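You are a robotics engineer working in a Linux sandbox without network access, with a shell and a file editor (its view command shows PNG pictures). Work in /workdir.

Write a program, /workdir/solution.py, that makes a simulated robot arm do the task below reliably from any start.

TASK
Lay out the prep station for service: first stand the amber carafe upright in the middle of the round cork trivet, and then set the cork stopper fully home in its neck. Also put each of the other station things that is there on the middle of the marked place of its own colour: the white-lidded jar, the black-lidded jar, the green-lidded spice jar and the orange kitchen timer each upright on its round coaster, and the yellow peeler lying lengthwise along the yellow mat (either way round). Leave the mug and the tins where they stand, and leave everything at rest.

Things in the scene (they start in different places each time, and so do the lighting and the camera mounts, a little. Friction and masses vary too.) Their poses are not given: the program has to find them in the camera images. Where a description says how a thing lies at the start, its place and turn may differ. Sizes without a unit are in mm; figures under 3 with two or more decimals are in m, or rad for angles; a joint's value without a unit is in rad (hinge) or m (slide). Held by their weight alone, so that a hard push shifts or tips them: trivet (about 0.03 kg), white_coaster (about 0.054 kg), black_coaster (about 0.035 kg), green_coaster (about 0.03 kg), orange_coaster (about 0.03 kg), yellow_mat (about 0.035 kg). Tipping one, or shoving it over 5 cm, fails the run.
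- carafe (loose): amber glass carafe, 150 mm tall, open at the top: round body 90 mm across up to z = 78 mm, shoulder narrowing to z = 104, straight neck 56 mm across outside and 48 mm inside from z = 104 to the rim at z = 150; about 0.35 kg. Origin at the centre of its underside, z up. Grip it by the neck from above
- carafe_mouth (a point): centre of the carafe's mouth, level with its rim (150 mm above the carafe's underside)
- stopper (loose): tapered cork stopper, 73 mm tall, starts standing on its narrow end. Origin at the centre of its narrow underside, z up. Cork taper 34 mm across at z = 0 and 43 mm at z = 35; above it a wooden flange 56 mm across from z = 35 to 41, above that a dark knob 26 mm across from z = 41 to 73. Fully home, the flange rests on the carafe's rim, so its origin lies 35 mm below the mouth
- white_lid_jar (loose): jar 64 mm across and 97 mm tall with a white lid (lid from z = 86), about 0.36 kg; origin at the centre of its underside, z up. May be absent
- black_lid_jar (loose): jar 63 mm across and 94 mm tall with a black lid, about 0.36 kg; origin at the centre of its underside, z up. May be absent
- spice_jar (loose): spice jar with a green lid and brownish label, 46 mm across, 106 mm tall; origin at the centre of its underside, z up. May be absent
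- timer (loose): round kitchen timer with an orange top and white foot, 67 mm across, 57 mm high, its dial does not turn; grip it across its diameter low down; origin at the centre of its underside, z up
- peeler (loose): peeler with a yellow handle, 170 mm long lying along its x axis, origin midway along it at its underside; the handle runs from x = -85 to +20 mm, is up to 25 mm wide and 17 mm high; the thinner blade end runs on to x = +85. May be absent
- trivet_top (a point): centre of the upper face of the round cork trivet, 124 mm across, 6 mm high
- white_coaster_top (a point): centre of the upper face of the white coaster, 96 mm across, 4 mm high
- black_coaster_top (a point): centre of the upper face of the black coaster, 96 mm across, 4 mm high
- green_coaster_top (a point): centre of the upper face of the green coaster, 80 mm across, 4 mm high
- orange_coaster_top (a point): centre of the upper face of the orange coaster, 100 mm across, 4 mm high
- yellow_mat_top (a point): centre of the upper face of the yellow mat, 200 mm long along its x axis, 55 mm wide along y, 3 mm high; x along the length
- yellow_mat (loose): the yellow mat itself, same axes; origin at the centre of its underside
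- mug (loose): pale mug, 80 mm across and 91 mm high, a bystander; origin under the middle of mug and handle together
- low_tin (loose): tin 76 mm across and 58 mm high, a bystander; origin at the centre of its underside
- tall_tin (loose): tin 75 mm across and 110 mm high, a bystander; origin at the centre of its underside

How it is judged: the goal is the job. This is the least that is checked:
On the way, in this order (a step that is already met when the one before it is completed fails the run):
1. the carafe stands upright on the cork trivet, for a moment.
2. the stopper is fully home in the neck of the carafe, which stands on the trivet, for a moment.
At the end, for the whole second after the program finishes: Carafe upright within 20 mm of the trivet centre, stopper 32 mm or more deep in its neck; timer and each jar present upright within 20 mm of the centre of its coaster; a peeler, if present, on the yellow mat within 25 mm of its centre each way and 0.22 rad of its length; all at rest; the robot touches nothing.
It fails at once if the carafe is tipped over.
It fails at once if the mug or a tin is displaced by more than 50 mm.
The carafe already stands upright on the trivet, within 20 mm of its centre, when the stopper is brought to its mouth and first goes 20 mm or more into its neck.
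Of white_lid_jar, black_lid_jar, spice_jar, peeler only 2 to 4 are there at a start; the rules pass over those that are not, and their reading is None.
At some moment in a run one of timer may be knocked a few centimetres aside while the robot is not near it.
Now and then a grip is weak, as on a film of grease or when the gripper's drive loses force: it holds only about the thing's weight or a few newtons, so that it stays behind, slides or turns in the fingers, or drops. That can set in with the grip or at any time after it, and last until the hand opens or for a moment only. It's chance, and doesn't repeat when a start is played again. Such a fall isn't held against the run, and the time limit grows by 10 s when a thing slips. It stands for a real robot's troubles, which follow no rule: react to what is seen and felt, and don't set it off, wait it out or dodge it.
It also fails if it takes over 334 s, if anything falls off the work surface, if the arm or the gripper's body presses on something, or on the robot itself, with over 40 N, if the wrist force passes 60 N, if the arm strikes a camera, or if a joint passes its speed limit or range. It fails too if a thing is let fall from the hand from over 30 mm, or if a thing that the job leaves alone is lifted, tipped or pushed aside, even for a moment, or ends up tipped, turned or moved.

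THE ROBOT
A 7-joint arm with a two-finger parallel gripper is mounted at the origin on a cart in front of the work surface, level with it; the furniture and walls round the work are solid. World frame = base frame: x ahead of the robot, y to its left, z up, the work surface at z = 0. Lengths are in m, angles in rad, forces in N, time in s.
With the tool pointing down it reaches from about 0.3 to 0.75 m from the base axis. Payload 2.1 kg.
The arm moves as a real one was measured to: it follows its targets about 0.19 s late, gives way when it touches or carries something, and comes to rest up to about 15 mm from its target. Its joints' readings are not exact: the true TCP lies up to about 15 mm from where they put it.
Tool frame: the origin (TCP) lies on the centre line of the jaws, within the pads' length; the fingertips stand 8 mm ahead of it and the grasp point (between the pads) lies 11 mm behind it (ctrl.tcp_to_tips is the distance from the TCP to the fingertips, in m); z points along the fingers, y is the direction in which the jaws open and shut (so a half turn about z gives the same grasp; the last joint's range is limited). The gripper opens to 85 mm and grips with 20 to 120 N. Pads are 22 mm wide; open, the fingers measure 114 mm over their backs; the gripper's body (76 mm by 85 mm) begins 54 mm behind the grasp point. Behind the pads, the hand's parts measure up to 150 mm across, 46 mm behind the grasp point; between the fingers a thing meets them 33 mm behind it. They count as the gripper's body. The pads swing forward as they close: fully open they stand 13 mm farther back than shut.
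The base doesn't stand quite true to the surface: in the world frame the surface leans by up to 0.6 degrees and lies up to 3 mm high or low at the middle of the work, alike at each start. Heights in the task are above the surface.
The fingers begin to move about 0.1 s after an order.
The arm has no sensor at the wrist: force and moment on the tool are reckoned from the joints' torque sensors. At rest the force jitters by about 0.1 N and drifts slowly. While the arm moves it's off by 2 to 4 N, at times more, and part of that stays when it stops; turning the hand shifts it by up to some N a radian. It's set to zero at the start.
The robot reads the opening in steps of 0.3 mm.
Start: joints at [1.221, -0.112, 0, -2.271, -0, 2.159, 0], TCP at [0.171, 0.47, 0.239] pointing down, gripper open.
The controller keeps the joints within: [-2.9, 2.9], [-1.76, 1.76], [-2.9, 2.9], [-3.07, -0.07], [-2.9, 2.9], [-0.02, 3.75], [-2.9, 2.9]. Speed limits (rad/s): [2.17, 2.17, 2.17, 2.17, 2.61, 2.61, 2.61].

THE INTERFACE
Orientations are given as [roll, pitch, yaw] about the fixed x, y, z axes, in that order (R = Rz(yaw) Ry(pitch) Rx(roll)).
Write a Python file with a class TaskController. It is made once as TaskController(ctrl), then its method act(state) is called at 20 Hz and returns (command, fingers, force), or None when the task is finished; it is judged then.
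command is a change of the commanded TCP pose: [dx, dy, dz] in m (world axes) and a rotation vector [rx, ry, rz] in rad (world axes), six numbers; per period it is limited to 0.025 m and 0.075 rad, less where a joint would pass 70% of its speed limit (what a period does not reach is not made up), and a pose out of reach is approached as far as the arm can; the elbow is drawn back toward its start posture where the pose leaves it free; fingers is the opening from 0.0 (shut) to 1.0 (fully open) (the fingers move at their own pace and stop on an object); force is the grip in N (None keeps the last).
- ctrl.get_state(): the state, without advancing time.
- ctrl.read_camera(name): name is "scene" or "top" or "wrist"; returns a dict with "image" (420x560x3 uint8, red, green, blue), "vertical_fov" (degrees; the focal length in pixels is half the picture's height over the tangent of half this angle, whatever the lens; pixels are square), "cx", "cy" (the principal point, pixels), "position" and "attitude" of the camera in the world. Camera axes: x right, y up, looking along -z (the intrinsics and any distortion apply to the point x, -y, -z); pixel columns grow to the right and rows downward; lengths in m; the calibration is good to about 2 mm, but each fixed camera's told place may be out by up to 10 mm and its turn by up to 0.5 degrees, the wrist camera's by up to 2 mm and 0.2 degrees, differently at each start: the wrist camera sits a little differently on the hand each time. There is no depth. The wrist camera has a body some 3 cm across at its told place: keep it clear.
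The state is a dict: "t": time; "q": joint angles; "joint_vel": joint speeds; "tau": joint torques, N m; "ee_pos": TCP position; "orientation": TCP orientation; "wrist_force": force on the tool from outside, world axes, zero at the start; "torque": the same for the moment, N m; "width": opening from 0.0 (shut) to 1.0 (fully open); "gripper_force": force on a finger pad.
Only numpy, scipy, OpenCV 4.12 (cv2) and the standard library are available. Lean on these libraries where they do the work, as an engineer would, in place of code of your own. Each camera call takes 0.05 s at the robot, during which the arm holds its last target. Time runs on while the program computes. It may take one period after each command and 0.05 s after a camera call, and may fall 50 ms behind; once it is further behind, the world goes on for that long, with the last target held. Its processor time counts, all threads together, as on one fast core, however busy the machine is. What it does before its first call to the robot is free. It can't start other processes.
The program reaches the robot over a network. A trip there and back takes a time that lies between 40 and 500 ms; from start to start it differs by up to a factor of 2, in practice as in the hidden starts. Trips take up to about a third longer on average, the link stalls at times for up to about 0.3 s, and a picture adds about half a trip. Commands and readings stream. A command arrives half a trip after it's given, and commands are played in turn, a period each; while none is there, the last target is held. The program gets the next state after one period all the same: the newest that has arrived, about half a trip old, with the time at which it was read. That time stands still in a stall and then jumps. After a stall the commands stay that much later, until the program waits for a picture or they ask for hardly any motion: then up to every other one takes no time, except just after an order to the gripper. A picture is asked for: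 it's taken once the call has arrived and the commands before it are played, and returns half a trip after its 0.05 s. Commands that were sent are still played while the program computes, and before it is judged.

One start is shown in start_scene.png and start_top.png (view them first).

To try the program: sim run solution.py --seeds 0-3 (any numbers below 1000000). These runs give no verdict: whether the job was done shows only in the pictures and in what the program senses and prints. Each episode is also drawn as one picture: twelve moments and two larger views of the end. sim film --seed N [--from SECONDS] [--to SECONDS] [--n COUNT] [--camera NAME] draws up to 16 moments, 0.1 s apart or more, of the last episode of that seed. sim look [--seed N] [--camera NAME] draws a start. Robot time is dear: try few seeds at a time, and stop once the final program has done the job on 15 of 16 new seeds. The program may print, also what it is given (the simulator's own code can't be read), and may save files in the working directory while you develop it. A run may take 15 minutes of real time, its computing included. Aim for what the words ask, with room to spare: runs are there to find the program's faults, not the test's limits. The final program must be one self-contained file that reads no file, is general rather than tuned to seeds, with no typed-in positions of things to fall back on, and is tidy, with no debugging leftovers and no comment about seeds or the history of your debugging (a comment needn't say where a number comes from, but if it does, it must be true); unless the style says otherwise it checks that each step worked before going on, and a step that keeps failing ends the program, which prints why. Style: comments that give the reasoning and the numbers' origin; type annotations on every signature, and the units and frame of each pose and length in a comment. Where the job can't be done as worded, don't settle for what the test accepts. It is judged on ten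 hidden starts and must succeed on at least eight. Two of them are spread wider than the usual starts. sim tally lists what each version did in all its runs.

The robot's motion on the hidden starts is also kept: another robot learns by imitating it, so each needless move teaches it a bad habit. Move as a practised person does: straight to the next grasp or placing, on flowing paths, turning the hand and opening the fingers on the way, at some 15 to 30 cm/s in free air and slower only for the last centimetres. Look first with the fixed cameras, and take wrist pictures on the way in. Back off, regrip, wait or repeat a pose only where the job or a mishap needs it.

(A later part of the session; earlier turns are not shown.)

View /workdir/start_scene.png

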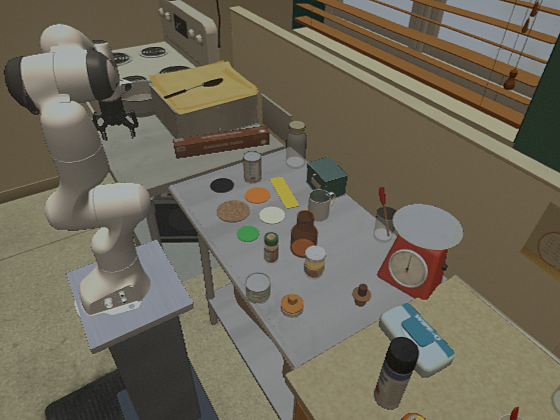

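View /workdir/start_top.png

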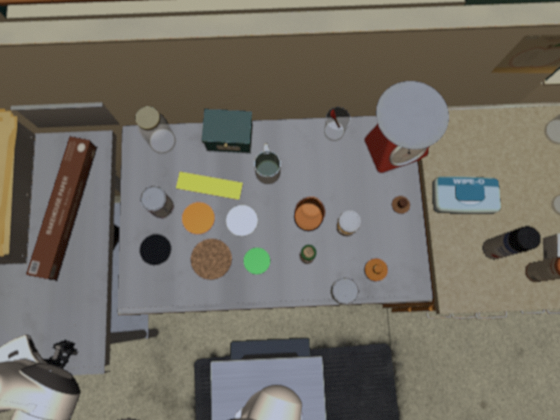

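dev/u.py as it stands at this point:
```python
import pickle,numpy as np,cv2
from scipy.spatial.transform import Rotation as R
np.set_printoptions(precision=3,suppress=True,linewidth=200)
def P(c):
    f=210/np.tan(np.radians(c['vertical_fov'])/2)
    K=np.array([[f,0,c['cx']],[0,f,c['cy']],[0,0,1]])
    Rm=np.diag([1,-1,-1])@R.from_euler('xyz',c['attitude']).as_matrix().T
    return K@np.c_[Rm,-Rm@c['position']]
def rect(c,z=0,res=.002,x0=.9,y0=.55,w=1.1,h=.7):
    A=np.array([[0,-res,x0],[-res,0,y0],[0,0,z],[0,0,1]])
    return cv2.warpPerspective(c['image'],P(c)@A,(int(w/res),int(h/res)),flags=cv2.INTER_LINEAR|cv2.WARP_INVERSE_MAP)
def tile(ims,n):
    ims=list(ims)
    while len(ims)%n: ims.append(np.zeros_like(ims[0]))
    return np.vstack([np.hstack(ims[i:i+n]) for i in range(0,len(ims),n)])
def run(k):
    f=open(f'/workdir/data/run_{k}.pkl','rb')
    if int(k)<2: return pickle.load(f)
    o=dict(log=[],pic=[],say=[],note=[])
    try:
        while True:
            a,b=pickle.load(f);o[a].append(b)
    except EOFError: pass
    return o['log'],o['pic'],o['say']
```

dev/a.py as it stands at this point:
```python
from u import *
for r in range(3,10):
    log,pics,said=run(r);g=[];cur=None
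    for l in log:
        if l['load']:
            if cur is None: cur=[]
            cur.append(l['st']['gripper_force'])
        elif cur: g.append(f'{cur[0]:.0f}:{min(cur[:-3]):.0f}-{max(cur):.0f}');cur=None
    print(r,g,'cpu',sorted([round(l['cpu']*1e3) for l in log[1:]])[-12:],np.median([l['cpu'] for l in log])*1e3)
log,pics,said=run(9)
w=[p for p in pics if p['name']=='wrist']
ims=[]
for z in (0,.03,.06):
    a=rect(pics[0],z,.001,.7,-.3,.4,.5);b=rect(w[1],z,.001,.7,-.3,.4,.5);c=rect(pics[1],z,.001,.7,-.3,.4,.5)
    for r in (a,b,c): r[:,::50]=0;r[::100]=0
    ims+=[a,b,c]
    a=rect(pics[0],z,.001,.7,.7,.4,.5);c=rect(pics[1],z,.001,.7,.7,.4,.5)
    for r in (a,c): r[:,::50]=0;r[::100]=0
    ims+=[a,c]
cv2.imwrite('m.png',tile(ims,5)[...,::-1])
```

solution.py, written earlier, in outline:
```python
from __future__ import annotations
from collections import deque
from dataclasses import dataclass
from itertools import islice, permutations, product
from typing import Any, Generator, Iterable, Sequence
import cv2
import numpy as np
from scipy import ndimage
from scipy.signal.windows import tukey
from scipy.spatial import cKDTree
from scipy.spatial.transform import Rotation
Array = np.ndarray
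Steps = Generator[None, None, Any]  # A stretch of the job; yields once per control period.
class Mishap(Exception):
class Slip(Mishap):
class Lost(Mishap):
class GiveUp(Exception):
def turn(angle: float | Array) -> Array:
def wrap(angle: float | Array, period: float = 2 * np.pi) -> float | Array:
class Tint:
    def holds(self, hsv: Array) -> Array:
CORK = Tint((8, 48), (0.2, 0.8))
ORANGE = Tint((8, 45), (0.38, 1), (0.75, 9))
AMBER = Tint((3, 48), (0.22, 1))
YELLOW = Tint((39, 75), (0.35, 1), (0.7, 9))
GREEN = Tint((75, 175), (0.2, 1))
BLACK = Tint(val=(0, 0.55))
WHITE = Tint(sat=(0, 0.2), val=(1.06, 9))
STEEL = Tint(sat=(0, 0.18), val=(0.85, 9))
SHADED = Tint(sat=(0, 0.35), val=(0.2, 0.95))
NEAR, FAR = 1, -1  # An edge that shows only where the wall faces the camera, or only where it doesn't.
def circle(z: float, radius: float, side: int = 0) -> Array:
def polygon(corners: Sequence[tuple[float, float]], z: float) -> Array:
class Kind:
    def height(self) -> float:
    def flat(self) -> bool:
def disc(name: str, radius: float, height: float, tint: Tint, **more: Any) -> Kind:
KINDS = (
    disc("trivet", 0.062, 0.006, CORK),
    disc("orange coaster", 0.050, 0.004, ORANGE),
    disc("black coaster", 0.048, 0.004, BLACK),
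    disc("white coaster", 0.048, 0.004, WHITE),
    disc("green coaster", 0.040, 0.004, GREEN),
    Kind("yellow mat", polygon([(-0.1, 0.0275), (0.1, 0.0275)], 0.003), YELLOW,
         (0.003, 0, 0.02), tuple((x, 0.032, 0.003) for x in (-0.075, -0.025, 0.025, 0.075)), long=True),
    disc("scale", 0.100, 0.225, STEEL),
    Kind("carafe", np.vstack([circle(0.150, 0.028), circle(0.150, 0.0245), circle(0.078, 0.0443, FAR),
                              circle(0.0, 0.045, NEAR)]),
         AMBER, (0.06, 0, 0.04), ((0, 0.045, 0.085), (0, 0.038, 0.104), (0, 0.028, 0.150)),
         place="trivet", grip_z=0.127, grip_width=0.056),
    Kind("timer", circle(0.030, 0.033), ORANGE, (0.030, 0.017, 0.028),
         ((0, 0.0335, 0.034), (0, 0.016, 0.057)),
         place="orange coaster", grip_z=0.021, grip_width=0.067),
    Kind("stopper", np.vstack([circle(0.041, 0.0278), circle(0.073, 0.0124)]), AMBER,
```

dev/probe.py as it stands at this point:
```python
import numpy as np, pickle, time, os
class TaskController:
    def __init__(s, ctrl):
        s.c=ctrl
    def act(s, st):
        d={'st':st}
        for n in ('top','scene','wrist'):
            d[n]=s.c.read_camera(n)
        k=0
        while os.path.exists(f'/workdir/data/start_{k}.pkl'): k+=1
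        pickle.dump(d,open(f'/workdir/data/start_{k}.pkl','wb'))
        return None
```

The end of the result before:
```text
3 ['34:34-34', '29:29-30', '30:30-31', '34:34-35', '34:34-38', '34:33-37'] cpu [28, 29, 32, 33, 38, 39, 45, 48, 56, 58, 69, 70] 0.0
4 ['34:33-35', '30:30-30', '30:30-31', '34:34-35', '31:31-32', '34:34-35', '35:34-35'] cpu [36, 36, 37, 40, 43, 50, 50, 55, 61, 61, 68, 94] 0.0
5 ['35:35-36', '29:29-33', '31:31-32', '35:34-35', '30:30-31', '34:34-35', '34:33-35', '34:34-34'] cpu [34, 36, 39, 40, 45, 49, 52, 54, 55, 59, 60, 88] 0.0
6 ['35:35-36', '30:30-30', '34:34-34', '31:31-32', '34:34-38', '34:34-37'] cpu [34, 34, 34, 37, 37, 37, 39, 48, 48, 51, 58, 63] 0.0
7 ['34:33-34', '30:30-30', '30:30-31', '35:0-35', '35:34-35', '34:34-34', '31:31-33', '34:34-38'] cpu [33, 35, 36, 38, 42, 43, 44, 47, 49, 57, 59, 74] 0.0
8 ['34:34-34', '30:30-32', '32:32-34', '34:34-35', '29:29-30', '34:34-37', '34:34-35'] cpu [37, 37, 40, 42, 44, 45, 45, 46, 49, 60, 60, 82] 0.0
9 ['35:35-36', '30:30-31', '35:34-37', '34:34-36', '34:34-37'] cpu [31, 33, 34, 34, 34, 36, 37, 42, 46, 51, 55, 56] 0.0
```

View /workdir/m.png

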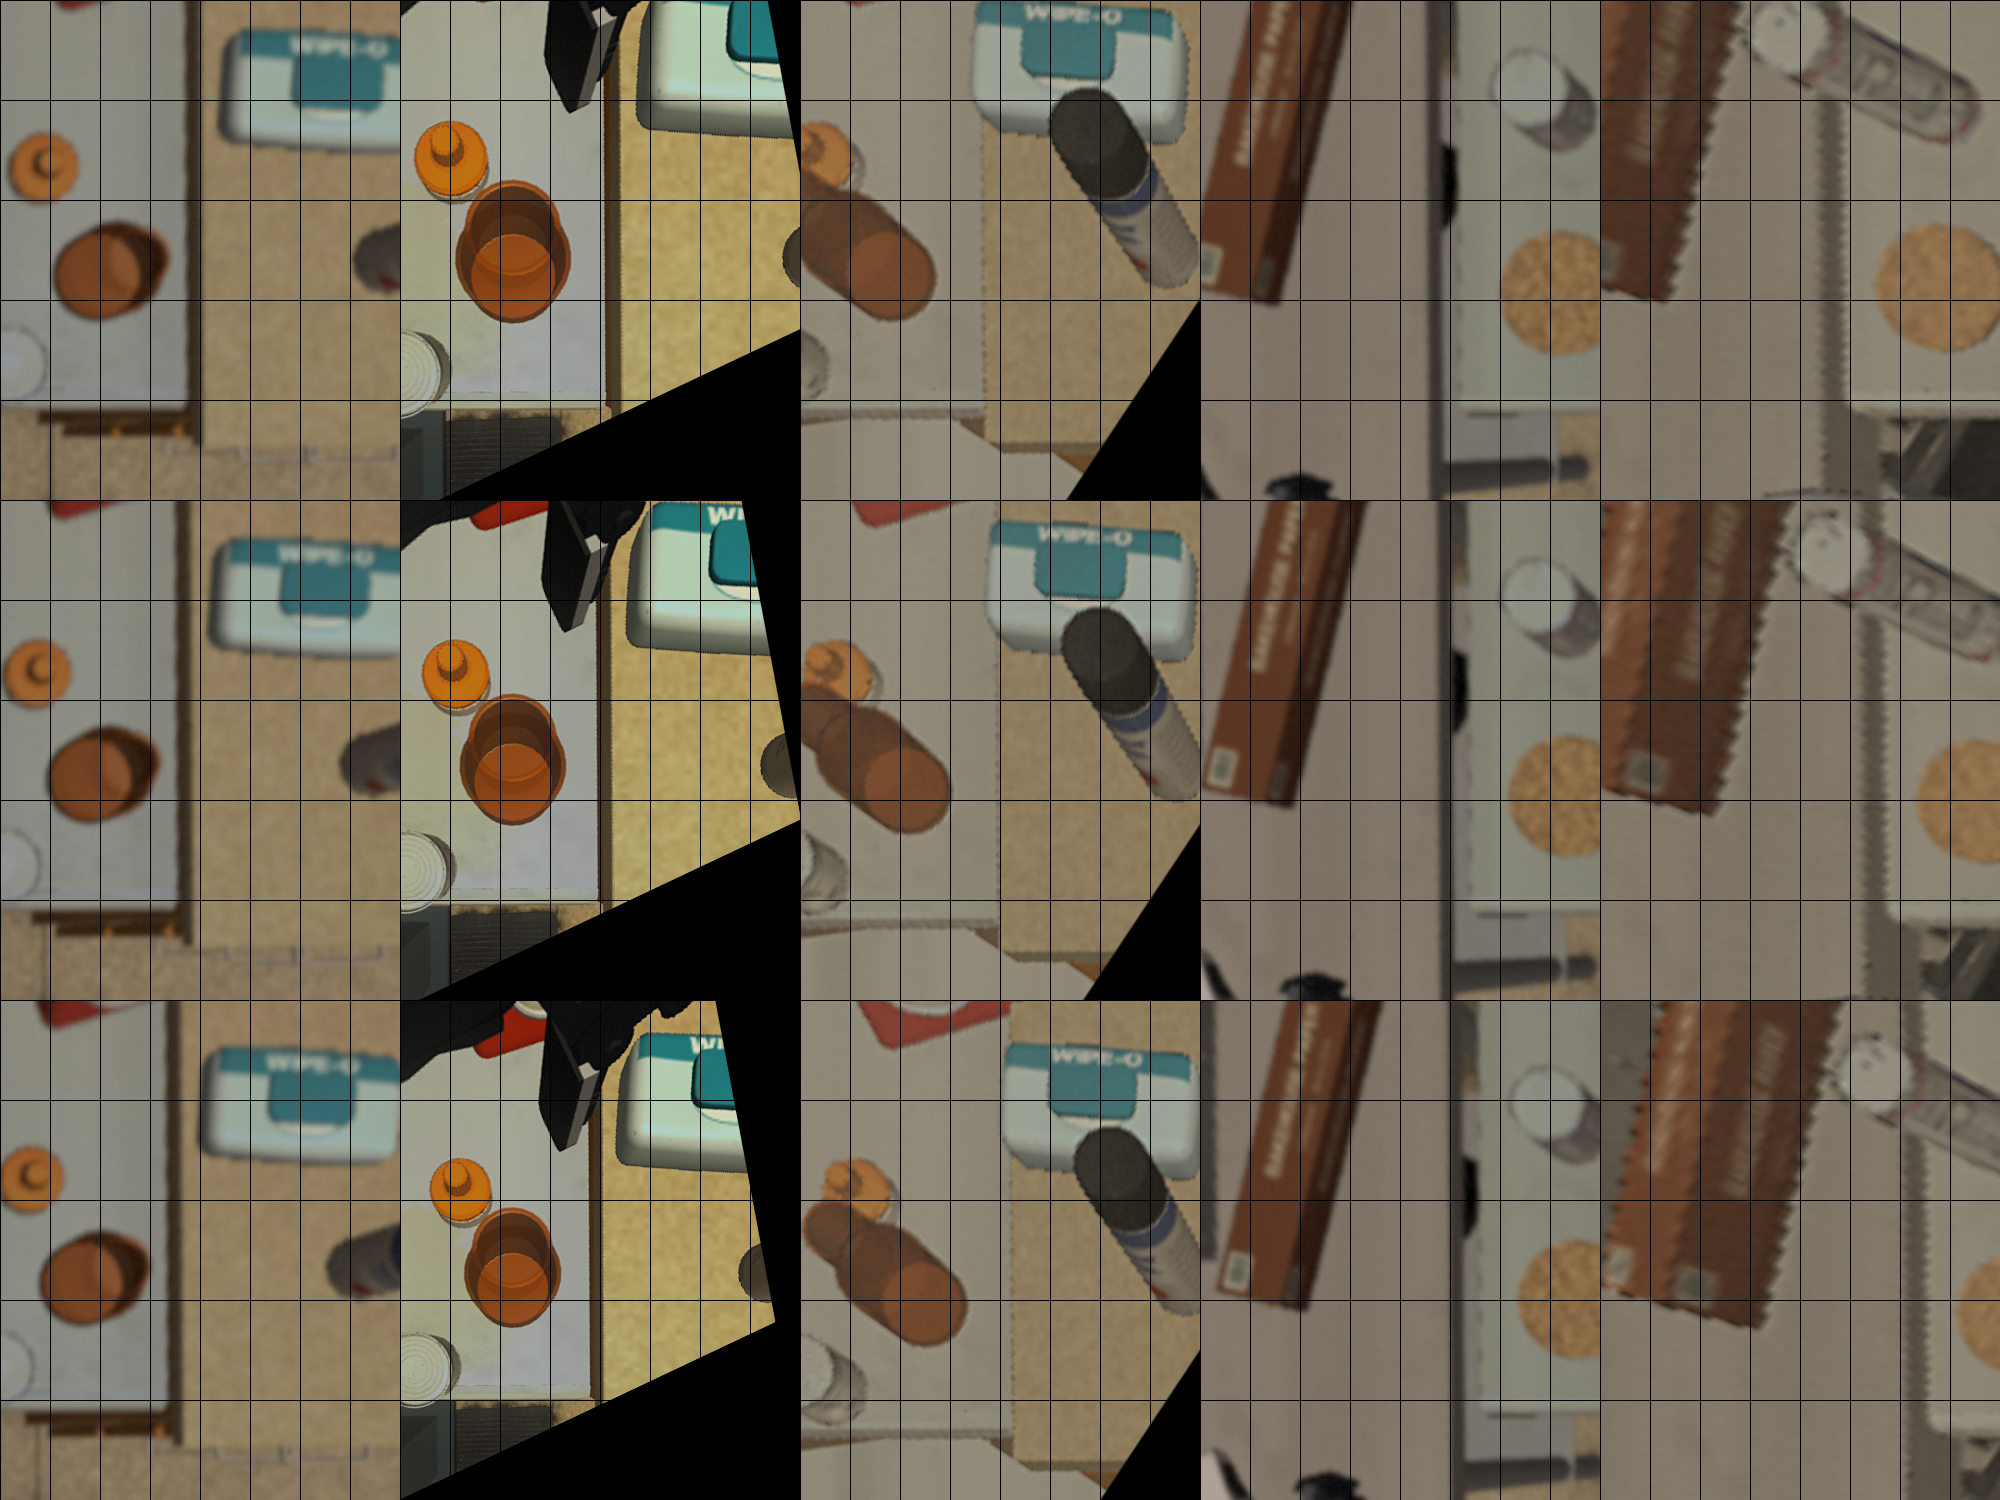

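```bash
cd /workdir; cat > dev/a.py <<'E'
from u import *
import sys; sys.path.insert(0,'/workdir')
from solution import *
np.set_printoptions(precision=2)
S={};Wr={}
def col(v,k,pose):
    z,a,b=k.patch;pts=np.vstack([circle(z,r)[::2,:3] for r in np.linspace(a,b,5)[1:]])+[HANDLE_X*(k.name=='peeler'),0,0]
    px=v.project(placed(pts,pose));u,w=np.rint(px[v.sees(px)]).astype(int).T
    return np.median(v._hsv(v.image[None,w,u])[0],0)
for k in range(24):
    d=pickle.load(open(f'data/start_{k}.pkl','rb'));v=View(d['top'],10);s=Station(v,View(d['scene'],14));v.open[:]=1
    for n,t in s.things.items(): S.setdefault(n,[]).append(np.r_[col(v,t.kind,t.pose),t.pose[:2],np.hypot(*t.pose[:2])])
for n,r in S.items(): print(n.ljust(18),np.min(r,0),np.max(r,0))
K={k.name:k for k in KINDS}
import re
for r in range(3,10):
    log,pics,said=run(r)
    for k,t in said:
        if t.startswith('see') and 'Z look' in t:
            n=t[4:t.index('[')].strip();xy=np.array([float(x) for x in re.findall(r'-?[\d.]+',t[t.index('Z look'):])])/1e3
            v=View([p for p in pics if p['k']==k and p['name']=='wrist'][0],14)
            s=v.search(K[n],Window(xy[:2],(.03,.03),.002),.006,.002)
            Wr.setdefault(n,[]).append(np.r_[col(v,K[n],s[0].pose),v.tint_share(K[n],s[0].pose),v.table_rgb.max()])
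for n,r in Wr.items(): print(n.ljust(18),np.min(r,0),np.max(r,0))
E
python3 dev/a.py; cat solution.py | sed -n '150,330p'
```

```text
trivet             [23.55  0.38  0.85  0.4  -0.05  0.42] [34.01  0.45  1.07  0.69  0.34  0.7 ]
orange coaster     [18.38  0.62  1.25  0.39 -0.07  0.43] [38.19  0.76  1.37  0.69  0.36  0.72]
black coaster      [47.4   0.03  0.14  0.39 -0.06  0.42] [240.     0.18   0.32   0.62   0.36   0.67]
white coaster      [ 8.21  0.01  1.24  0.39 -0.07  0.43] [335.08   0.1    1.51   0.65   0.35   0.72]
green coaster      [125.     0.46   0.8    0.4   -0.03   0.44] [141.32   0.64   1.31   0.64   0.37   0.67]
yellow mat         [41.    0.56  1.26  0.56  0.06  0.59] [62.75  0.66  1.44  0.71  0.25  0.73]
scale              [134.33   0.02   1.04   0.77  -0.44   0.88] [310.96   0.06   1.11   0.8   -0.41   0.9 ]
carafe             [20.65  0.41  0.68  0.39 -0.4   0.44] [31.03  0.75  1.2   0.63 -0.02  0.71]
timer              [25.53  0.51  1.04  0.36 -0.43  0.43] [29.58  0.72  1.14  0.68 -0.06  0.72]
stopper            [22.49  0.44  0.71  0.38 -0.36  0.44] [26.66  0.56  0.92  0.69 -0.02  0.72]
mug                [113.17   0.09   0.65   0.66  -0.16   0.67] [154.7    0.15   0.75   0.76  -0.02   0.77]
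low tin            [192.08   0.02   1.07   0.31  -0.32   0.37] [231.63   0.08   1.14   0.35  -0.21   0.47]
tall tin           [167.64   0.02   1.04   0.5    0.17   0.58] [229.39   0.1    1.15   0.71   0.37   0.8 ]
black-lidded jar   [83.08  0.03  0.16  0.4  -0.43  0.43] [270.57   0.13   0.32   0.68  -0.07   0.71]
white-lidded jar   [93.74  0.02  1.21  0.37 -0.43  0.43] [285.3    0.06   1.29   0.66  -0.03   0.72]
spice jar          [107.45   0.26   0.54   0.35  -0.46   0.48] [119.12   0.43   0.63   0.63  -0.05   0.69]
peeler             [42.06  0.59  1.05  0.56 -0.3   0.6 ] [46.12  0.68  1.07  0.71 -0.07  0.72]
carafe             [ 22.68   0.74   0.76   1.   163.  ] [ 28.47   1.     1.22   1.   200.  ]
stopper            [ 24.78   0.59   0.72   1.   151.  ] [ 28.95   0.73   0.93   1.   191.  ]
peeler             [ 46.64   0.85   1.08   1.   151.  ] [ 48.    1.    1.1   1.  183. ]
white-lidded jar   [209.74   0.02   1.24   0.98 135.  ] [231.35   0.06   1.31   1.   173.  ]
timer              [ 29.98   0.86   1.18   1.   144.  ] [ 32.86   1.     1.2    1.   181.  ]
black-lidded jar   [151.36   0.04   0.14   1.   152.  ] [217.97   0.12   0.23   1.   181.  ]
spice jar          [109.87   0.49   0.51   0.98 152.  ] [111.51   0.66   0.55   1.   184.  ]
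         place="trivet", grip_z=0.127, grip_width=0.056),
    Kind("timer", circle(0.030, 0.033), ORANGE, (0.030, 0.017, 0.028),
         ((0, 0.0335, 0.034), (0, 0.016, 0.057)),
         place="orange coaster", grip_z=0.021, grip_width=0.067),
    Kind("stopper", np.vstack([circle(0.041, 0.0278), circle(0.073, 0.0124)]), AMBER,
         (0.041, 0.014, 0.024), ((0, 0.028, 0.041), (0, 0.013, 0.073)),
         place="carafe", grip_z=0.057, grip_width=0.026),
    Kind("mug", circle(0.091, 0.039), SHADED, (0.091, 0, 0.028), ((0, 0.042, 0.091),)),
    disc("low tin", 0.038, 0.058, STEEL),
    disc("tall tin", 0.0375, 0.110, STEEL),
    Kind("black-lidded jar", np.vstack([circle(0.092, 0.0318, FAR), circle(0.083, 0.0313, NEAR)]), BLACK,
         (0.094, 0, 0.025), ((0, 0.032, 0.094),),
         place="black coaster", grip_z=0.072, grip_width=0.063, optional=True),
    Kind("spice jar", np.vstack([circle(0.105, 0.0225), circle(0.106, 0.0142)]), GREEN,
         (0.106, 0.017, 0.021), ((0, 0.023, 0.106),),
         place="green coaster", grip_z=0.083, grip_width=0.046, optional=True),
    Kind("white-lidded jar", circle(0.095, 0.0316), WHITE, (0.097, 0, 0.025), ((0, 0.032, 0.097),),
         place="white coaster", grip_z=0.075, grip_width=0.064, optional=True),
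    Kind("peeler", polygon([(-0.085, 0.005), (-0.081, 0.0105), (-0.070, 0.012), (-0.045, 0.0123), (-0.020, 0.0113),
                            (0.0, 0.0095), (0.020, 0.0065), (0.075, 0.0063), (0.085, 0.001)], 0.009),
         YELLOW, (0.012, 0, 0.005), tuple((x, 0.013, 0.017) for x in np.linspace(-0.075, 0.075, 9)),
         place="yellow mat", grip_z=0.011, grip_x=-0.028, grip_width=0.023, optional=True, long=True),
)
HANDLE_X = -0.0325   # middle of the peeler's yellow handle along its x axis, m
STOPPER_DEPTH = 0.035  # of its underside below the carafe's mouth when fully home, m


def placed(points: Array, pose: Array) -> Array:
    """World positions (m) of `points` (..., 3; thing's frame) of a thing at `pose`."""
    xy = points[..., :2] @ turn(pose[3]).T + pose[:2]
    return np.concatenate([xy, points[..., 2:3] + pose[2]], axis=-1)


def cylinders(kind: Kind, pose: Array) -> Array:
    """The thing's bulk as rows [x, y, radius, bottom, top], world frame, m."""
    x, radius, top = np.transpose(kind.bulk)
    tops = placed(np.c_[x, 0 * x, top], pose)
    return np.c_[tops[:, :2], radius, np.full(len(x), pose[2]), tops[:, 2]]


# ---------------------------------------------------------------------------------------- seeing

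@dataclass(frozen=True)
class Window:
    """A level grid: rows run along world x and columns along world y."""
    centre: Array               # world xy, m
    half: tuple[float, float]   # half its extent in x and y, m
    step: float                 # m

    @property
    def shape(self) -> tuple[int, int]:
        return 2 * int(self.half[0] / self.step) + 1, 2 * int(self.half[1] / self.step) + 1

    def world(self, cells: Array) -> Array:
        """World xy (m) of (row, column) pairs."""
        return self.centre + (cells - np.array(self.shape) // 2) * self.step

    def cells(self, xy: Array) -> Array:
        """Nearest (row, column) of world xy (m)."""
        return np.rint((xy - self.centre) / self.step).astype(int) + np.array(self.shape) // 2


WORK_AREA = Window(np.array([0.57, 0.0]), (0.33, 0.55), 0.002)  # the arm's reach and a margin


@dataclass
class Sighting:
    pose: Array     # world frame, m and rad
    support: float  # share of the outline in view that was found in the picture
    in_view: float  # share of the outline that was in view


class View:
    """One calibrated picture, reduced to table-relative colours and oriented edge points."""

    def __init__(self, shot: dict[str, Any], edge_level: float) -> None:
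        self.image = shot["image"]
        focal = self.image.shape[0] / 2 / np.tan(np.radians(shot["vertical_fov"]) / 2)
        lens = np.array([[focal, 0, -shot["cx"]], [0, -focal, -shot["cy"]], [0, 0, -1]])
        self.eye = np.asarray(shot["position"], float)  # world, m
        self.attitude = Rotation.from_euler("xyz", shot["attitude"])
        self.matrix = lens @ self.attitude.as_matrix().T
        self.open = np.ones(self.image.shape[:2], np.uint8)  # 0 where something known is in the way
        self.table_rgb = self._table_colour()
        self.edges, self.tangents = self._edge_points(edge_level)

    def _table_colour(self) -> Array:
        """The table is the commonest pale thing in the work area.  Exposure differs in every picture."""
        rgb = self._plan(Window(WORK_AREA.centre, (0.24, 0.42), 0.008), 0.0).reshape(-1, 3)
        pale = rgb[(rgb.min(axis=1) > 50) & (rgb.min(axis=1) > 0.5 * rgb.max(axis=1))]
        return np.median(pale, axis=0) if len(pale) else np.full(3, 150.0)

    def _edge_points(self, level: float) -> tuple[Array, Array]:
        """Canny edges to a fraction of a pixel: positions (u, v) and unit tangents."""
        smooth = cv2.GaussianBlur(self.image, (0, 0), 0.7)
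        du, dv = (cv2.Sobel(smooth, cv2.CV_16S, *order) for order in ((1, 0), (0, 1)))
        v, u = np.nonzero(cv2.Canny(du, dv, level, 2 * level, L2gradient=True)[1:-1, 1:-1])
        v, u = v + 1, u + 1
        channel = np.hypot(du[v, u], dv[v, u]).argmax(axis=1)
        normal = np.c_[du[v, u, channel], dv[v, u, channel]].astype(float)
        normal /= np.linalg.norm(normal, axis=1, keepdims=True)
        su, sv = np.rint(normal).astype(int).T
        back, here, fore = (np.hypot(du[v + k * sv, u + k * su, channel], dv[v + k * sv, u + k * su, channel])
                            for k in (-1, 0, 1))
        peak = np.clip((fore - back) / np.maximum(4 * here - 2 * back - 2 * fore, 1e-3), -0.5, 0.5)
        return np.c_[u + peak * su, v + peak * sv], normal[:, ::-1] * [-1, 1]

    def project(self, points: Array) -> Array:
        """Pixels (u, v) of world points (..., 3), m."""
        rays = (points - self.eye) @ self.matrix.T
        return rays[..., :2] / np.maximum(rays[..., 2:], 1e-3)

    def cast(self, pixels: Array, z: float) -> Array:
        """World xy (m) where the pixels' rays meet the level `z` (m)."""
        rays = np.c_[pixels, np.ones(len(pixels))] @ np.linalg.inv(self.matrix).T
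        return self.eye[:2] + rays[:, :2] * (z - self.eye[2]) / np.minimum(rays[:, 2:], -1e-3)

    def _plan(self, window: Window, z: float, image: Array | None = None) -> Array:
        """The picture (or a mask of its size) resampled on `window` at height `z` (m)."""
        corner = np.r_[window.world(np.zeros(2)), z] - self.eye
        grid = np.c_[[0, window.step, 0], [window.step, 0, 0], corner]
        return cv2.warpPerspective(self.image if image is None else image, self.matrix @ grid,
                                   window.shape[::-1], flags=cv2.INTER_LINEAR | cv2.WARP_INVERSE_MAP)

    def _hsv(self, rgb: Array) -> Array:
        return cv2.cvtColor((rgb / self.table_rgb).astype(np.float32), cv2.COLOR_RGB2HSV)

    def colours(self, window: Window, z: float) -> tuple[Array, Array]:
        """Table-relative HSV on `window` at height `z` (m), and where it is in view."""
        return self._hsv(self._plan(window, z)), self._plan(window, z, self.open) > 0

    def hide_hull(self, corners: Array) -> None:
        """Ignore what the convex body with these corners (world frame, m) covers in the picture."""
        pixels = np.clip(self.project(corners), -1e4, 1e4).astype(np.int32)
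        cv2.fillConvexPoly(self.open, cv2.convexHull(pixels), 0)

    def hide(self, bodies: Iterable[Array], margin: float) -> None:
        """Ignore what the cylinders (see cylinders()), grown by `margin` (m), cover in the picture."""
        ring = circle(0, 1)[::4, :3]
        for x, y, radius, bottom, top in bodies:
            self.hide_hull(np.vstack([ring * (radius + margin) + [x, y, z] for z in (bottom, top + margin)]))

    def reveal_bright(self) -> None:
        """Of what was hidden, go on ignoring only the black parts and their borders."""
        black = cv2.inRange(self.image, np.zeros(3), 0.27 * self.table_rgb.max() * np.ones(3))
        self.open[cv2.dilate(black, np.ones((5, 5))) == 0] = 1

    def sees(self, pixels: Array) -> Array:
        """Which of the pixels (u, v) lie in the picture and are not hidden."""
        return ndimage.map_coordinates(self.open, pixels.T[::-1], order=0) > 0

    def share(self, points: Array, tint: Tint) -> float:
        """Share of the world points (m) in view that show the tint."""
        pixels = self.project(points)
        u, v = np.rint(pixels[self.sees(pixels)]).astype(int).T
        return float(tint.holds(self._hsv(self.image[None, v, u])).mean()) if len(u) else 0.0

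    def tint_share(self, kind: Kind, pose: Array) -> float:
        """How much of its own colour a thing at `pose` shows."""
        z, inner, outer = kind.patch
        points = np.vstack([circle(z, r)[::2, :3] for r in np.linspace(inner, outer, 5)[1:]])
        return self.share(placed(points + [HANDLE_X * (kind.name == "peeler"), 0, 0], pose), kind.tint)

    def round_candidates(self, kind: Kind, window: Window, base: float) -> list[Array]:
        """Poses in `window`, best first, where a round thing standing at height `base` (m) may be.

        The edges, cast on the level of each of its circles, are correlated with that circle.
        Directions enter as doubled angles: either contrast counts, and clutter averages to zero.
        """
        radii = np.linalg.norm(kind.outline[:, :2], axis=1)
        border = int(radii.max() / window.step) + 4
        wide = Window(window.centre, tuple(h + border * window.step for h in window.half), window.step)
        keep = self.sees(self.edges)
        edges, tangents = self.edges[keep], self.tangents[keep]
        grid = np.mgrid[-border:border + 1, -border:border + 1] * window.step
        score = np.zeros(wide.shape, np.float32)
        for z, radius in np.unique(np.c_[kind.outline[:, 2], radii].round(5), axis=0):
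            xy = self.cast(edges, base + z)
            cells = wide.cells(xy)
            inside = np.all((cells >= 0) & (cells < wide.shape), axis=1)
            along = (self.cast(edges[inside] + tangents[inside], base + z) - xy[inside]) @ [1, 1j]
```

```bash
cd /workdir; wc -l solution.py; sed -n 1,420p solution.py
```

```bash
cd /workdir; sed -n 420,800p solution.py
```

```bash
cd /workdir; sed -n 800,1300p solution.py; cat dev/ed.py dev/wrap.py dev/u.py dev/t3.py dev/lg.py
```

```text
1293 solution.py
"""Lay out the prep station: carafe on the trivet, stopper in the carafe, the rest on their places.

The fixed cameras give a map good to about 2 cm.  One wrist picture on the way in to each grasp
and each placing corrects it.  The wrist camera's told pose comes from the same joint readings as
the TCP's, so their common error cancels.  Heights are settled by touch.

Units are m, rad, s and N.  Positions are in the world (base) frame unless a comment says "tool
frame".  A "pose" of a thing is [x, y, z of its underside, yaw]; a pose of the hand is [x, y, z of
the TCP, yaw of the tool's x axis] with the fingers pointing down.
"""
from __future__ import annotations

from collections import deque
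from dataclasses import dataclass
from itertools import islice, permutations, product
from typing import Any, Generator, Iterable, Sequence

import cv2
import numpy as np
from scipy import ndimage
from scipy.signal.windows import tukey
from scipy.spatial import cKDTree
from scipy.spatial.transform import Rotation

cv2.setNumThreads(1)  # All threads' time is charged, so more of them gain nothing.

Array = np.ndarray
Steps = Generator[None, None, Any]  # A stretch of the job; yields once per control period.


class Mishap(Exception):
    """A step went wrong in a way that a fresh look and another try may mend."""


class Slip(Mishap):
    """The jaws have closed further than the thing in them would let them."""


class Lost(Mishap):
    """A thing is not to be seen where the map has it."""


class GiveUp(Exception):
    """The job cannot be finished."""


def turn(angle: float | Array) -> Array:
    """Matrices (..., 2, 2) that turn a vector about z by `angle` (rad)."""
    c, s = np.cos(angle), np.sin(angle)
    return np.stack([np.stack([c, -s], -1), np.stack([s, c], -1)], -2)


def wrap(angle: float | Array, period: float = 2 * np.pi) -> float | Array:
    """The equivalent of `angle` (rad) nearest to zero."""
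    return (angle + period / 2) % period - period / 2


# ------------------------------------------------------------------------------------ the things

@dataclass(frozen=True)
class Tint:
    """A range of colours, after dividing by the table's colour (so the table is S = 0, V = 1)."""
    hue: tuple[float, float] = (0, 360)  # degrees
    sat: tuple[float, float] = (0, 1)
    val: tuple[float, float] = (0, 9)

    def holds(self, hsv: Array) -> Array:
        low, high = np.transpose([self.hue, self.sat, self.val])
        return np.all((hsv >= low) & (hsv <= high), axis=-1)


# The ranges enclose, with some room, what the cameras showed under varied lighting.
CORK = Tint((8, 48), (0.2, 0.8))
ORANGE = Tint((8, 45), (0.38, 1), (0.75, 9))
AMBER = Tint((3, 48), (0.22, 1))
YELLOW = Tint((39, 75), (0.35, 1), (0.7, 9))
GREEN = Tint((75, 175), (0.2, 1))
BLACK = Tint(val=(0, 0.55))
WHITE = Tint(sat=(0, 0.2), val=(1.06, 9))
STEEL = Tint(sat=(0, 0.18), val=(0.85, 9))
SHADED = Tint(sat=(0, 0.35), val=(0.2, 0.95))


NEAR, FAR = 1, -1  # An edge that shows only where the wall faces the camera, or only where it doesn't.


def circle(z: float, radius: float, side: int = 0) -> Array:
    """Outline points of a level circle: rows [x, y, z, tangent x, tangent y, side], thing's frame, m."""
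    a = np.linspace(0, 2 * np.pi, 64, endpoint=False)
    return np.c_[radius * np.cos(a), radius * np.sin(a), 0 * a + z, -np.sin(a), np.cos(a), 0 * a + side]


def polygon(corners: Sequence[tuple[float, float]], z: float) -> Array:
    """Outline points, as for circle(), of a level symmetric shape, from its corners at +y (m)."""
    half = np.array(corners)
    loop = np.vstack([half, half[::-1] * [1, -1], half[:1]])
    rows = []
    for a, b in zip(loop[:-1], loop[1:]):
        length = np.linalg.norm(b - a)
        rows += [np.r_[xy, z, (b - a) / length, 0] for xy in np.linspace(a, b, int(length / 0.003) + 2)[1:-1]]
    return np.array(rows)


@dataclass(frozen=True, eq=False)
class Kind:
    """What is known of a thing beforehand.  Lengths in m, in the thing's own frame."""
    name: str
    outline: Array                         # edges seen from above
    tint: Tint                             # its colour from above, on the ring `patch`
    patch: tuple[float, float, float]      # z, inner radius, outer radius
    bulk: tuple[tuple[float, float, float], ...]  # upright cylinders (x, radius, top) enclosing it
    place: str | None = None               # where it is to go
    grip_z: float = 0.0                    # height of the TCP when gripping
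    grip_x: float = 0.0                    # where along it the TCP goes
    grip_width: float = 0.0
    optional: bool = False
    long: bool = False                     # its yaw matters

    @property
    def height(self) -> float:
        return max(top for _, _, top in self.bulk)

    @property
    def flat(self) -> bool:
        return self.height < 0.01


def disc(name: str, radius: float, height: float, tint: Tint, **more: Any) -> Kind:
    """A plain upright cylinder (m)."""
    return Kind(name, circle(height, radius), tint, (height, 0, 0.85 * radius),
                ((0, radius, height),), **more)


# Sizes are the task's, except the timer's body, the lids' edges, the peeler's taper and the scale,
# which were measured in pictures.  Tall things are gripped with the TCP some 22 mm below their top:
# the middle of the pads then bears, and the links, which begin 36 mm behind the TCP, stay clear.
# The survey goes through the list in order: the most distinctive things claim their spots first.
KINDS = (
    disc("trivet", 0.062, 0.006, CORK),
    disc("orange coaster", 0.050, 0.004, ORANGE),
    disc("black coaster", 0.048, 0.004, BLACK),
    disc("white coaster", 0.048, 0.004, WHITE),
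    disc("green coaster", 0.040, 0.004, GREEN),
    Kind("yellow mat", polygon([(-0.1, 0.0275), (0.1, 0.0275)], 0.003), YELLOW,
         (0.003, 0, 0.02), tuple((x, 0.032, 0.003) for x in (-0.075, -0.025, 0.025, 0.075)), long=True),
    disc("scale", 0.100, 0.225, STEEL),
    Kind("carafe", np.vstack([circle(0.150, 0.028), circle(0.150, 0.0245), circle(0.078, 0.0443, FAR),
                              circle(0.0, 0.045, NEAR)]),
         AMBER, (0.06, 0, 0.04), ((0, 0.045, 0.085), (0, 0.038, 0.104), (0, 0.028, 0.150)),
         place="trivet", grip_z=0.127, grip_width=0.056),
    Kind("timer", circle(0.030, 0.033), ORANGE, (0.030, 0.017, 0.028),
         ((0, 0.0335, 0.034), (0, 0.016, 0.057)),
         place="orange coaster", grip_z=0.021, grip_width=0.067),
    Kind("stopper", np.vstack([circle(0.041, 0.0278), circle(0.073, 0.0124)]), AMBER,
         (0.041, 0.014, 0.024), ((0, 0.028, 0.041), (0, 0.013, 0.073)),
         place="carafe", grip_z=0.057, grip_width=0.026),
    Kind("mug", circle(0.091, 0.039), SHADED, (0.091, 0, 0.028), ((0, 0.042, 0.091),)),
    disc("low tin", 0.038, 0.058, STEEL),
    disc("tall tin", 0.0375, 0.110, STEEL),
    Kind("black-lidded jar", np.vstack([circle(0.092, 0.0318, FAR), circle(0.083, 0.0313, NEAR)]), BLACK,
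         (0.094, 0, 0.025), ((0, 0.032, 0.094),),
         place="black coaster", grip_z=0.072, grip_width=0.063, optional=True),
    Kind("spice jar", np.vstack([circle(0.105, 0.0225), circle(0.106, 0.0142)]), GREEN,
         (0.106, 0.017, 0.021), ((0, 0.023, 0.106),),
         place="green coaster", grip_z=0.083, grip_width=0.046, optional=True),
    Kind("white-lidded jar", circle(0.095, 0.0316), WHITE, (0.097, 0, 0.025), ((0, 0.032, 0.097),),
         place="white coaster", grip_z=0.075, grip_width=0.064, optional=True),
    Kind("peeler", polygon([(-0.085, 0.005), (-0.081, 0.0105), (-0.070, 0.012), (-0.045, 0.0123), (-0.020, 0.0113),
                            (0.0, 0.0095), (0.020, 0.0065), (0.075, 0.0063), (0.085, 0.001)], 0.009),
         YELLOW, (0.012, 0, 0.005), tuple((x, 0.013, 0.017) for x in np.linspace(-0.075, 0.075, 9)),
         place="yellow mat", grip_z=0.011, grip_x=-0.028, grip_width=0.023, optional=True, long=True),
)
HANDLE_X = -0.0325   # middle of the peeler's yellow handle along its x axis, m
STOPPER_DEPTH = 0.035  # of its underside below the carafe's mouth when fully home, m


def placed(points: Array, pose: Array) -> Array:
    """World positions (m) of `points` (..., 3; thing's frame) of a thing at `pose`."""
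    xy = points[..., :2] @ turn(pose[3]).T + pose[:2]
    return np.concatenate([xy, points[..., 2:3] + pose[2]], axis=-1)


def cylinders(kind: Kind, pose: Array) -> Array:
    """The thing's bulk as rows [x, y, radius, bottom, top], world frame, m."""
    x, radius, top = np.transpose(kind.bulk)
    tops = placed(np.c_[x, 0 * x, top], pose)
    return np.c_[tops[:, :2], radius, np.full(len(x), pose[2]), tops[:, 2]]


# ---------------------------------------------------------------------------------------- seeing

@dataclass(frozen=True)
class Window:
    """A level grid: rows run along world x and columns along world y."""
    centre: Array               # world xy, m
    half: tuple[float, float]   # half its extent in x and y, m
    step: float                 # m

    @property
    def shape(self) -> tuple[int, int]:
        return 2 * int(self.half[0] / self.step) + 1, 2 * int(self.half[1] / self.step) + 1

    def world(self, cells: Array) -> Array:
        """World xy (m) of (row, column) pairs."""
        return self.centre + (cells - np.array(self.shape) // 2) * self.step

    def cells(self, xy: Array) -> Array:
        """Nearest (row, column) of world xy (m)."""
        return np.rint((xy - self.centre) / self.step).astype(int) + np.array(self.shape) // 2


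WORK_AREA = Window(np.array([0.57, 0.0]), (0.33, 0.55), 0.002)  # the arm's reach and a margin


@dataclass
class Sighting:
    pose: Array     # world frame, m and rad
    support: float  # share of the outline in view that was found in the picture
    in_view: float  # share of the outline that was in view


class View:
    """One calibrated picture, reduced to table-relative colours and oriented edge points."""

    def __init__(self, shot: dict[str, Any], edge_level: float) -> None:
        self.image = shot["image"]
        focal = self.image.shape[0] / 2 / np.tan(np.radians(shot["vertical_fov"]) / 2)
        lens = np.array([[focal, 0, -shot["cx"]], [0, -focal, -shot["cy"]], [0, 0, -1]])
        self.eye = np.asarray(shot["position"], float)  # world, m
        self.attitude = Rotation.from_euler("xyz", shot["attitude"])
        self.matrix = lens @ self.attitude.as_matrix().T
        self.open = np.ones(self.image.shape[:2], np.uint8)  # 0 where something known is in the way
        self.table_rgb = self._table_colour()
        self.edges, self.tangents = self._edge_points(edge_level)

    def _table_colour(self) -> Array:
        """The table is the commonest pale thing in the work area.  Exposure differs in every picture."""
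        rgb = self._plan(Window(WORK_AREA.centre, (0.24, 0.42), 0.008), 0.0).reshape(-1, 3)
        pale = rgb[(rgb.min(axis=1) > 50) & (rgb.min(axis=1) > 0.5 * rgb.max(axis=1))]
        return np.median(pale, axis=0) if len(pale) else np.full(3, 150.0)

    def _edge_points(self, level: float) -> tuple[Array, Array]:
        """Canny edges to a fraction of a pixel: positions (u, v) and unit tangents."""
        smooth = cv2.GaussianBlur(self.image, (0, 0), 0.7)
        du, dv = (cv2.Sobel(smooth, cv2.CV_16S, *order) for order in ((1, 0), (0, 1)))
        v, u = np.nonzero(cv2.Canny(du, dv, level, 2 * level, L2gradient=True)[1:-1, 1:-1])
        v, u = v + 1, u + 1
        channel = np.hypot(du[v, u], dv[v, u]).argmax(axis=1)
        normal = np.c_[du[v, u, channel], dv[v, u, channel]].astype(float)
        normal /= np.linalg.norm(normal, axis=1, keepdims=True)
        su, sv = np.rint(normal).astype(int).T
        back, here, fore = (np.hypot(du[v + k * sv, u + k * su, channel], dv[v + k * sv, u + k * su, channel])
                            for k in (-1, 0, 1))
        peak = np.clip((fore - back) / np.maximum(4 * here - 2 * back - 2 * fore, 1e-3), -0.5, 0.5)
        return np.c_[u + peak * su, v + peak * sv], normal[:, ::-1] * [-1, 1]

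    def project(self, points: Array) -> Array:
        """Pixels (u, v) of world points (..., 3), m."""
        rays = (points - self.eye) @ self.matrix.T
        return rays[..., :2] / np.maximum(rays[..., 2:], 1e-3)

    def cast(self, pixels: Array, z: float) -> Array:
        """World xy (m) where the pixels' rays meet the level `z` (m)."""
        rays = np.c_[pixels, np.ones(len(pixels))] @ np.linalg.inv(self.matrix).T
        return self.eye[:2] + rays[:, :2] * (z - self.eye[2]) / np.minimum(rays[:, 2:], -1e-3)

    def _plan(self, window: Window, z: float, image: Array | None = None) -> Array:
        """The picture (or a mask of its size) resampled on `window` at height `z` (m)."""
        corner = np.r_[window.world(np.zeros(2)), z] - self.eye
        grid = np.c_[[0, window.step, 0], [window.step, 0, 0], corner]
        return cv2.warpPerspective(self.image if image is None else image, self.matrix @ grid,
                                   window.shape[::-1], flags=cv2.INTER_LINEAR | cv2.WARP_INVERSE_MAP)

    def _hsv(self, rgb: Array) -> Array:
        return cv2.cvtColor((rgb / self.table_rgb).astype(np.float32), cv2.COLOR_RGB2HSV)

    def colours(self, window: Window, z: float) -> tuple[Array, Array]:
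        """Table-relative HSV on `window` at height `z` (m), and where it is in view."""
        return self._hsv(self._plan(window, z)), self._plan(window, z, self.open) > 0

    def hide_hull(self, corners: Array) -> None:
        """Ignore what the convex body with these corners (world frame, m) covers in the picture."""
        pixels = np.clip(self.project(corners), -1e4, 1e4).astype(np.int32)
        cv2.fillConvexPoly(self.open, cv2.convexHull(pixels), 0)

    def hide(self, bodies: Iterable[Array], margin: float) -> None:
        """Ignore what the cylinders (see cylinders()), grown by `margin` (m), cover in the picture."""
        ring = circle(0, 1)[::4, :3]
        for x, y, radius, bottom, top in bodies:
            self.hide_hull(np.vstack([ring * (radius + margin) + [x, y, z] for z in (bottom, top + margin)]))

    def reveal_bright(self) -> None:
        """Of what was hidden, go on ignoring only the black parts and their borders."""
        black = cv2.inRange(self.image, np.zeros(3), 0.27 * self.table_rgb.max() * np.ones(3))
        self.open[cv2.dilate(black, np.ones((5, 5))) == 0] = 1

    def sees(self, pixels: Array) -> Array:
        """Which of the pixels (u, v) lie in the picture and are not hidden."""
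        return ndimage.map_coordinates(self.open, pixels.T[::-1], order=0) > 0

    def share(self, points: Array, tint: Tint) -> float:
        """Share of the world points (m) in view that show the tint."""
        pixels = self.project(points)
        u, v = np.rint(pixels[self.sees(pixels)]).astype(int).T
        return float(tint.holds(self._hsv(self.image[None, v, u])).mean()) if len(u) else 0.0

    def tint_share(self, kind: Kind, pose: Array) -> float:
        """How much of its own colour a thing at `pose` shows."""
        z, inner, outer = kind.patch
        points = np.vstack([circle(z, r)[::2, :3] for r in np.linspace(inner, outer, 5)[1:]])
        return self.share(placed(points + [HANDLE_X * (kind.name == "peeler"), 0, 0], pose), kind.tint)

    def round_candidates(self, kind: Kind, window: Window, base: float) -> list[Array]:
        """Poses in `window`, best first, where a round thing standing at height `base` (m) may be.

        The edges, cast on the level of each of its circles, are correlated with that circle.
        Directions enter as doubled angles: either contrast counts, and clutter averages to zero.
        """
        radii = np.linalg.norm(kind.outline[:, :2], axis=1)
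        border = int(radii.max() / window.step) + 4
        wide = Window(window.centre, tuple(h + border * window.step for h in window.half), window.step)
        keep = self.sees(self.edges)
        edges, tangents = self.edges[keep], self.tangents[keep]
        grid = np.mgrid[-border:border + 1, -border:border + 1] * window.step
        score = np.zeros(wide.shape, np.float32)
        for z, radius in np.unique(np.c_[kind.outline[:, 2], radii].round(5), axis=0):
            xy = self.cast(edges, base + z)
            cells = wide.cells(xy)
            inside = np.all((cells >= 0) & (cells < wide.shape), axis=1)
            along = (self.cast(edges[inside] + tangents[inside], base + z) - xy[inside]) @ [1, 1j]
            votes = np.zeros(wide.shape, np.complex64)
            np.add.at(votes, tuple(cells[inside].T), along ** 2 / np.abs(along))
            ring = np.exp(-0.5 * ((np.hypot(*grid) - radius) / (1.3 * window.step)) ** 2) / radius
            ring = -ring * np.exp(2j * np.arctan2(grid[1], grid[0]))
            score += cv2.filter2D(votes.real.copy(), -1, ring.real) + cv2.filter2D(votes.imag.copy(), -1, ring.imag)
        peaks = np.argwhere((score == cv2.dilate(score, np.ones((9, 9)))) & (score > 0.35 * score.max()))
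        spots = wide.world(peaks[np.argsort(-score[tuple(peaks.T)])])
        return [np.r_[xy, base, 0.0] for xy in spots if np.all(np.abs(xy - window.centre) <= window.half)]

    def long_candidates(self, kind: Kind, window: Window, base: float) -> list[Array]:
        """Poses near `window` where the mat or the peeler, at height `base` (m), may be."""
        wide = Window(window.centre, tuple(h + 0.11 for h in window.half), window.step)
        hsv, seen = self.colours(wide, base + kind.patch[0])
        yellow = cv2.morphologyEx((kind.tint.holds(hsv) & seen).astype(np.uint8), cv2.MORPH_OPEN, np.ones((3, 3)))
        poses = []
        for contour in cv2.findContours(yellow, cv2.RETR_EXTERNAL, cv2.CHAIN_APPROX_SIMPLE)[0]:
            centre, size, degrees = cv2.minAreaRect(wide.world(contour[:, 0, ::-1]).astype(np.float32))
            yaw = np.radians(degrees) + (np.pi / 2 if size[1] > size[0] else 0)
            if kind.flat and max(size) > 0.14 and min(size) > 0.04:
                poses.append(np.r_[centre, base, yaw])
            elif not kind.flat and 0.06 < max(size) < 0.13 and 0.01 < min(size) < 0.036:
                # The blade may be at either end of the handle; the edges will tell.
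                poses += [np.r_[centre - turn(a) @ [HANDLE_X, 0], base, a] for a in (yaw, yaw + np.pi)]
        return poses

    def fit(self, kind: Kind, guess: Array, z_doubt: float, reach: float = 4.0) -> Sighting:
        """Slide the outline from the pose `guess` onto edges up to `reach` pixels away.

        The height may give by about `z_doubt` (m) where the outline's apparent size calls for it.
        """
        outward = kind.outline[:, 4:2:-1] * [1, -1] @ turn(guess[3]).T
        facing = np.sum(outward * (self.eye - placed(kind.outline[:, :3], guess))[:, :2], axis=1)
        outline = kind.outline[kind.outline[:, 5] * facing >= 0]
        points = outline[:, :3]
        ahead = points + 1e-3 * np.c_[outline[:, 3:5], np.zeros(len(points))]
        pixels = self.project(placed(points, guess))
        visible = self.sees(pixels)
        near = np.all((self.edges > pixels.min(axis=0) - 20) & (self.edges < pixels.max(axis=0) + 20), axis=1)
        if visible.sum() < 8 or not near.any():
            return Sighting(guess, 0.0, float(visible.mean()))
        points, ahead, edges = points[visible], ahead[visible], self.edges[near]

        def features(uv: Array, tangent: Array) -> Array:
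            """Position and direction as one point, such that 15 degrees count as 1.5 pixels."""
            doubled = np.exp(2j * np.angle(tangent @ [1, 1j]))
            return np.c_[uv, 3 * doubled.real, 3 * doubled.imag]

        def pixels_at(state: Array, body_points: Array) -> Array:
            """`state` is the pose and then a lean (rad, toward x and y) about the thing's top."""
            world = placed(body_points, state)
            world[:, :2] += np.outer(body_points[:, 2] - kind.height, state[4:])
            return self.project(world)

        def pair(state: Array, limit: float) -> tuple[Array, Array, Array]:
            uv = pixels_at(state, points)
            tangent = pixels_at(state, ahead) - uv
            distance, index = tree.query(features(uv, tangent))
            normal = tangent[:, ::-1] * [-1, 1] / np.linalg.norm(tangent, axis=1, keepdims=True)
            return distance < limit, edges[index], normal

        def misses(state: Array) -> Array:
            return ((pixels_at(state, points) - match) * normal).sum(axis=1)[found]

        tree = cKDTree(features(edges, self.tangents[near]))
        # Round things are made with facets, which stray half a mm from the circle.
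        slack = max(1.0, 0.5 * np.median(np.linalg.norm(self.project(placed(ahead, guess)) - pixels[visible], axis=1)))
        # The arm's readings may be a degree out of plumb, which counts over the carafe's height.
        lean = min(4 * z_doubt, 0.03) if kind.name == "carafe" else 1e-4
        # Edge errors run together along an outline, so the priors weigh as a few pixels' error.
        prior = 3.0 / np.array([0.05, 0.05, z_doubt, 1.0 if kind.long else 1e-4, lean, lean])
        start = np.r_[guess, 0, 0]
        state = start.copy()
        for limit in np.geomspace(reach + 1, 1 + slack, 6):  # Gauss-Newton steps, pairing anew for each
            found, match, normal = pair(state, limit)
            miss = misses(state)
            slopes = np.transpose([(misses(state + 1e-5 * axis) - miss) / 1e-5 for axis in np.eye(6)])
            weight = 1 / np.sqrt(1 + (3 * miss / limit) ** 2)
            state -= np.linalg.lstsq(np.vstack([slopes * weight[:, None], np.diag(prior)]),
                                     np.r_[miss * weight, prior * (state - start)], rcond=None)[0]
        found, match, normal = pair(state, 1 + slack)
        return Sighting(state[:4], float(np.sum(np.abs(misses(state)) < slack) / len(points)), float(visible.mean()))

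    def search(self, kind: Kind, window: Window, base: float, z_doubt: float,
               taken: Sequence[Array] = (), tries: int = 6) -> list[Sighting]:
        """Sightings of the kind in `window`, best first, that don't overlap the `taken` cylinders."""
        poses = (self.long_candidates if kind.long else self.round_candidates)(kind, window, base)
        poses = [p for p in poses if all(np.hypot(*(p[:2] - c[:2])) > c[2] + 0.012 for c in taken)]
        likely = islice((p for p in poses[:40] if self.tint_share(kind, p) > 0.35), tries)
        sightings = [self.fit(kind, p, z_doubt, 8.0 if kind.long else 4.0) for p in likely]
        return sorted(sightings, key=lambda s: -s.support * np.sqrt(s.in_view))
```

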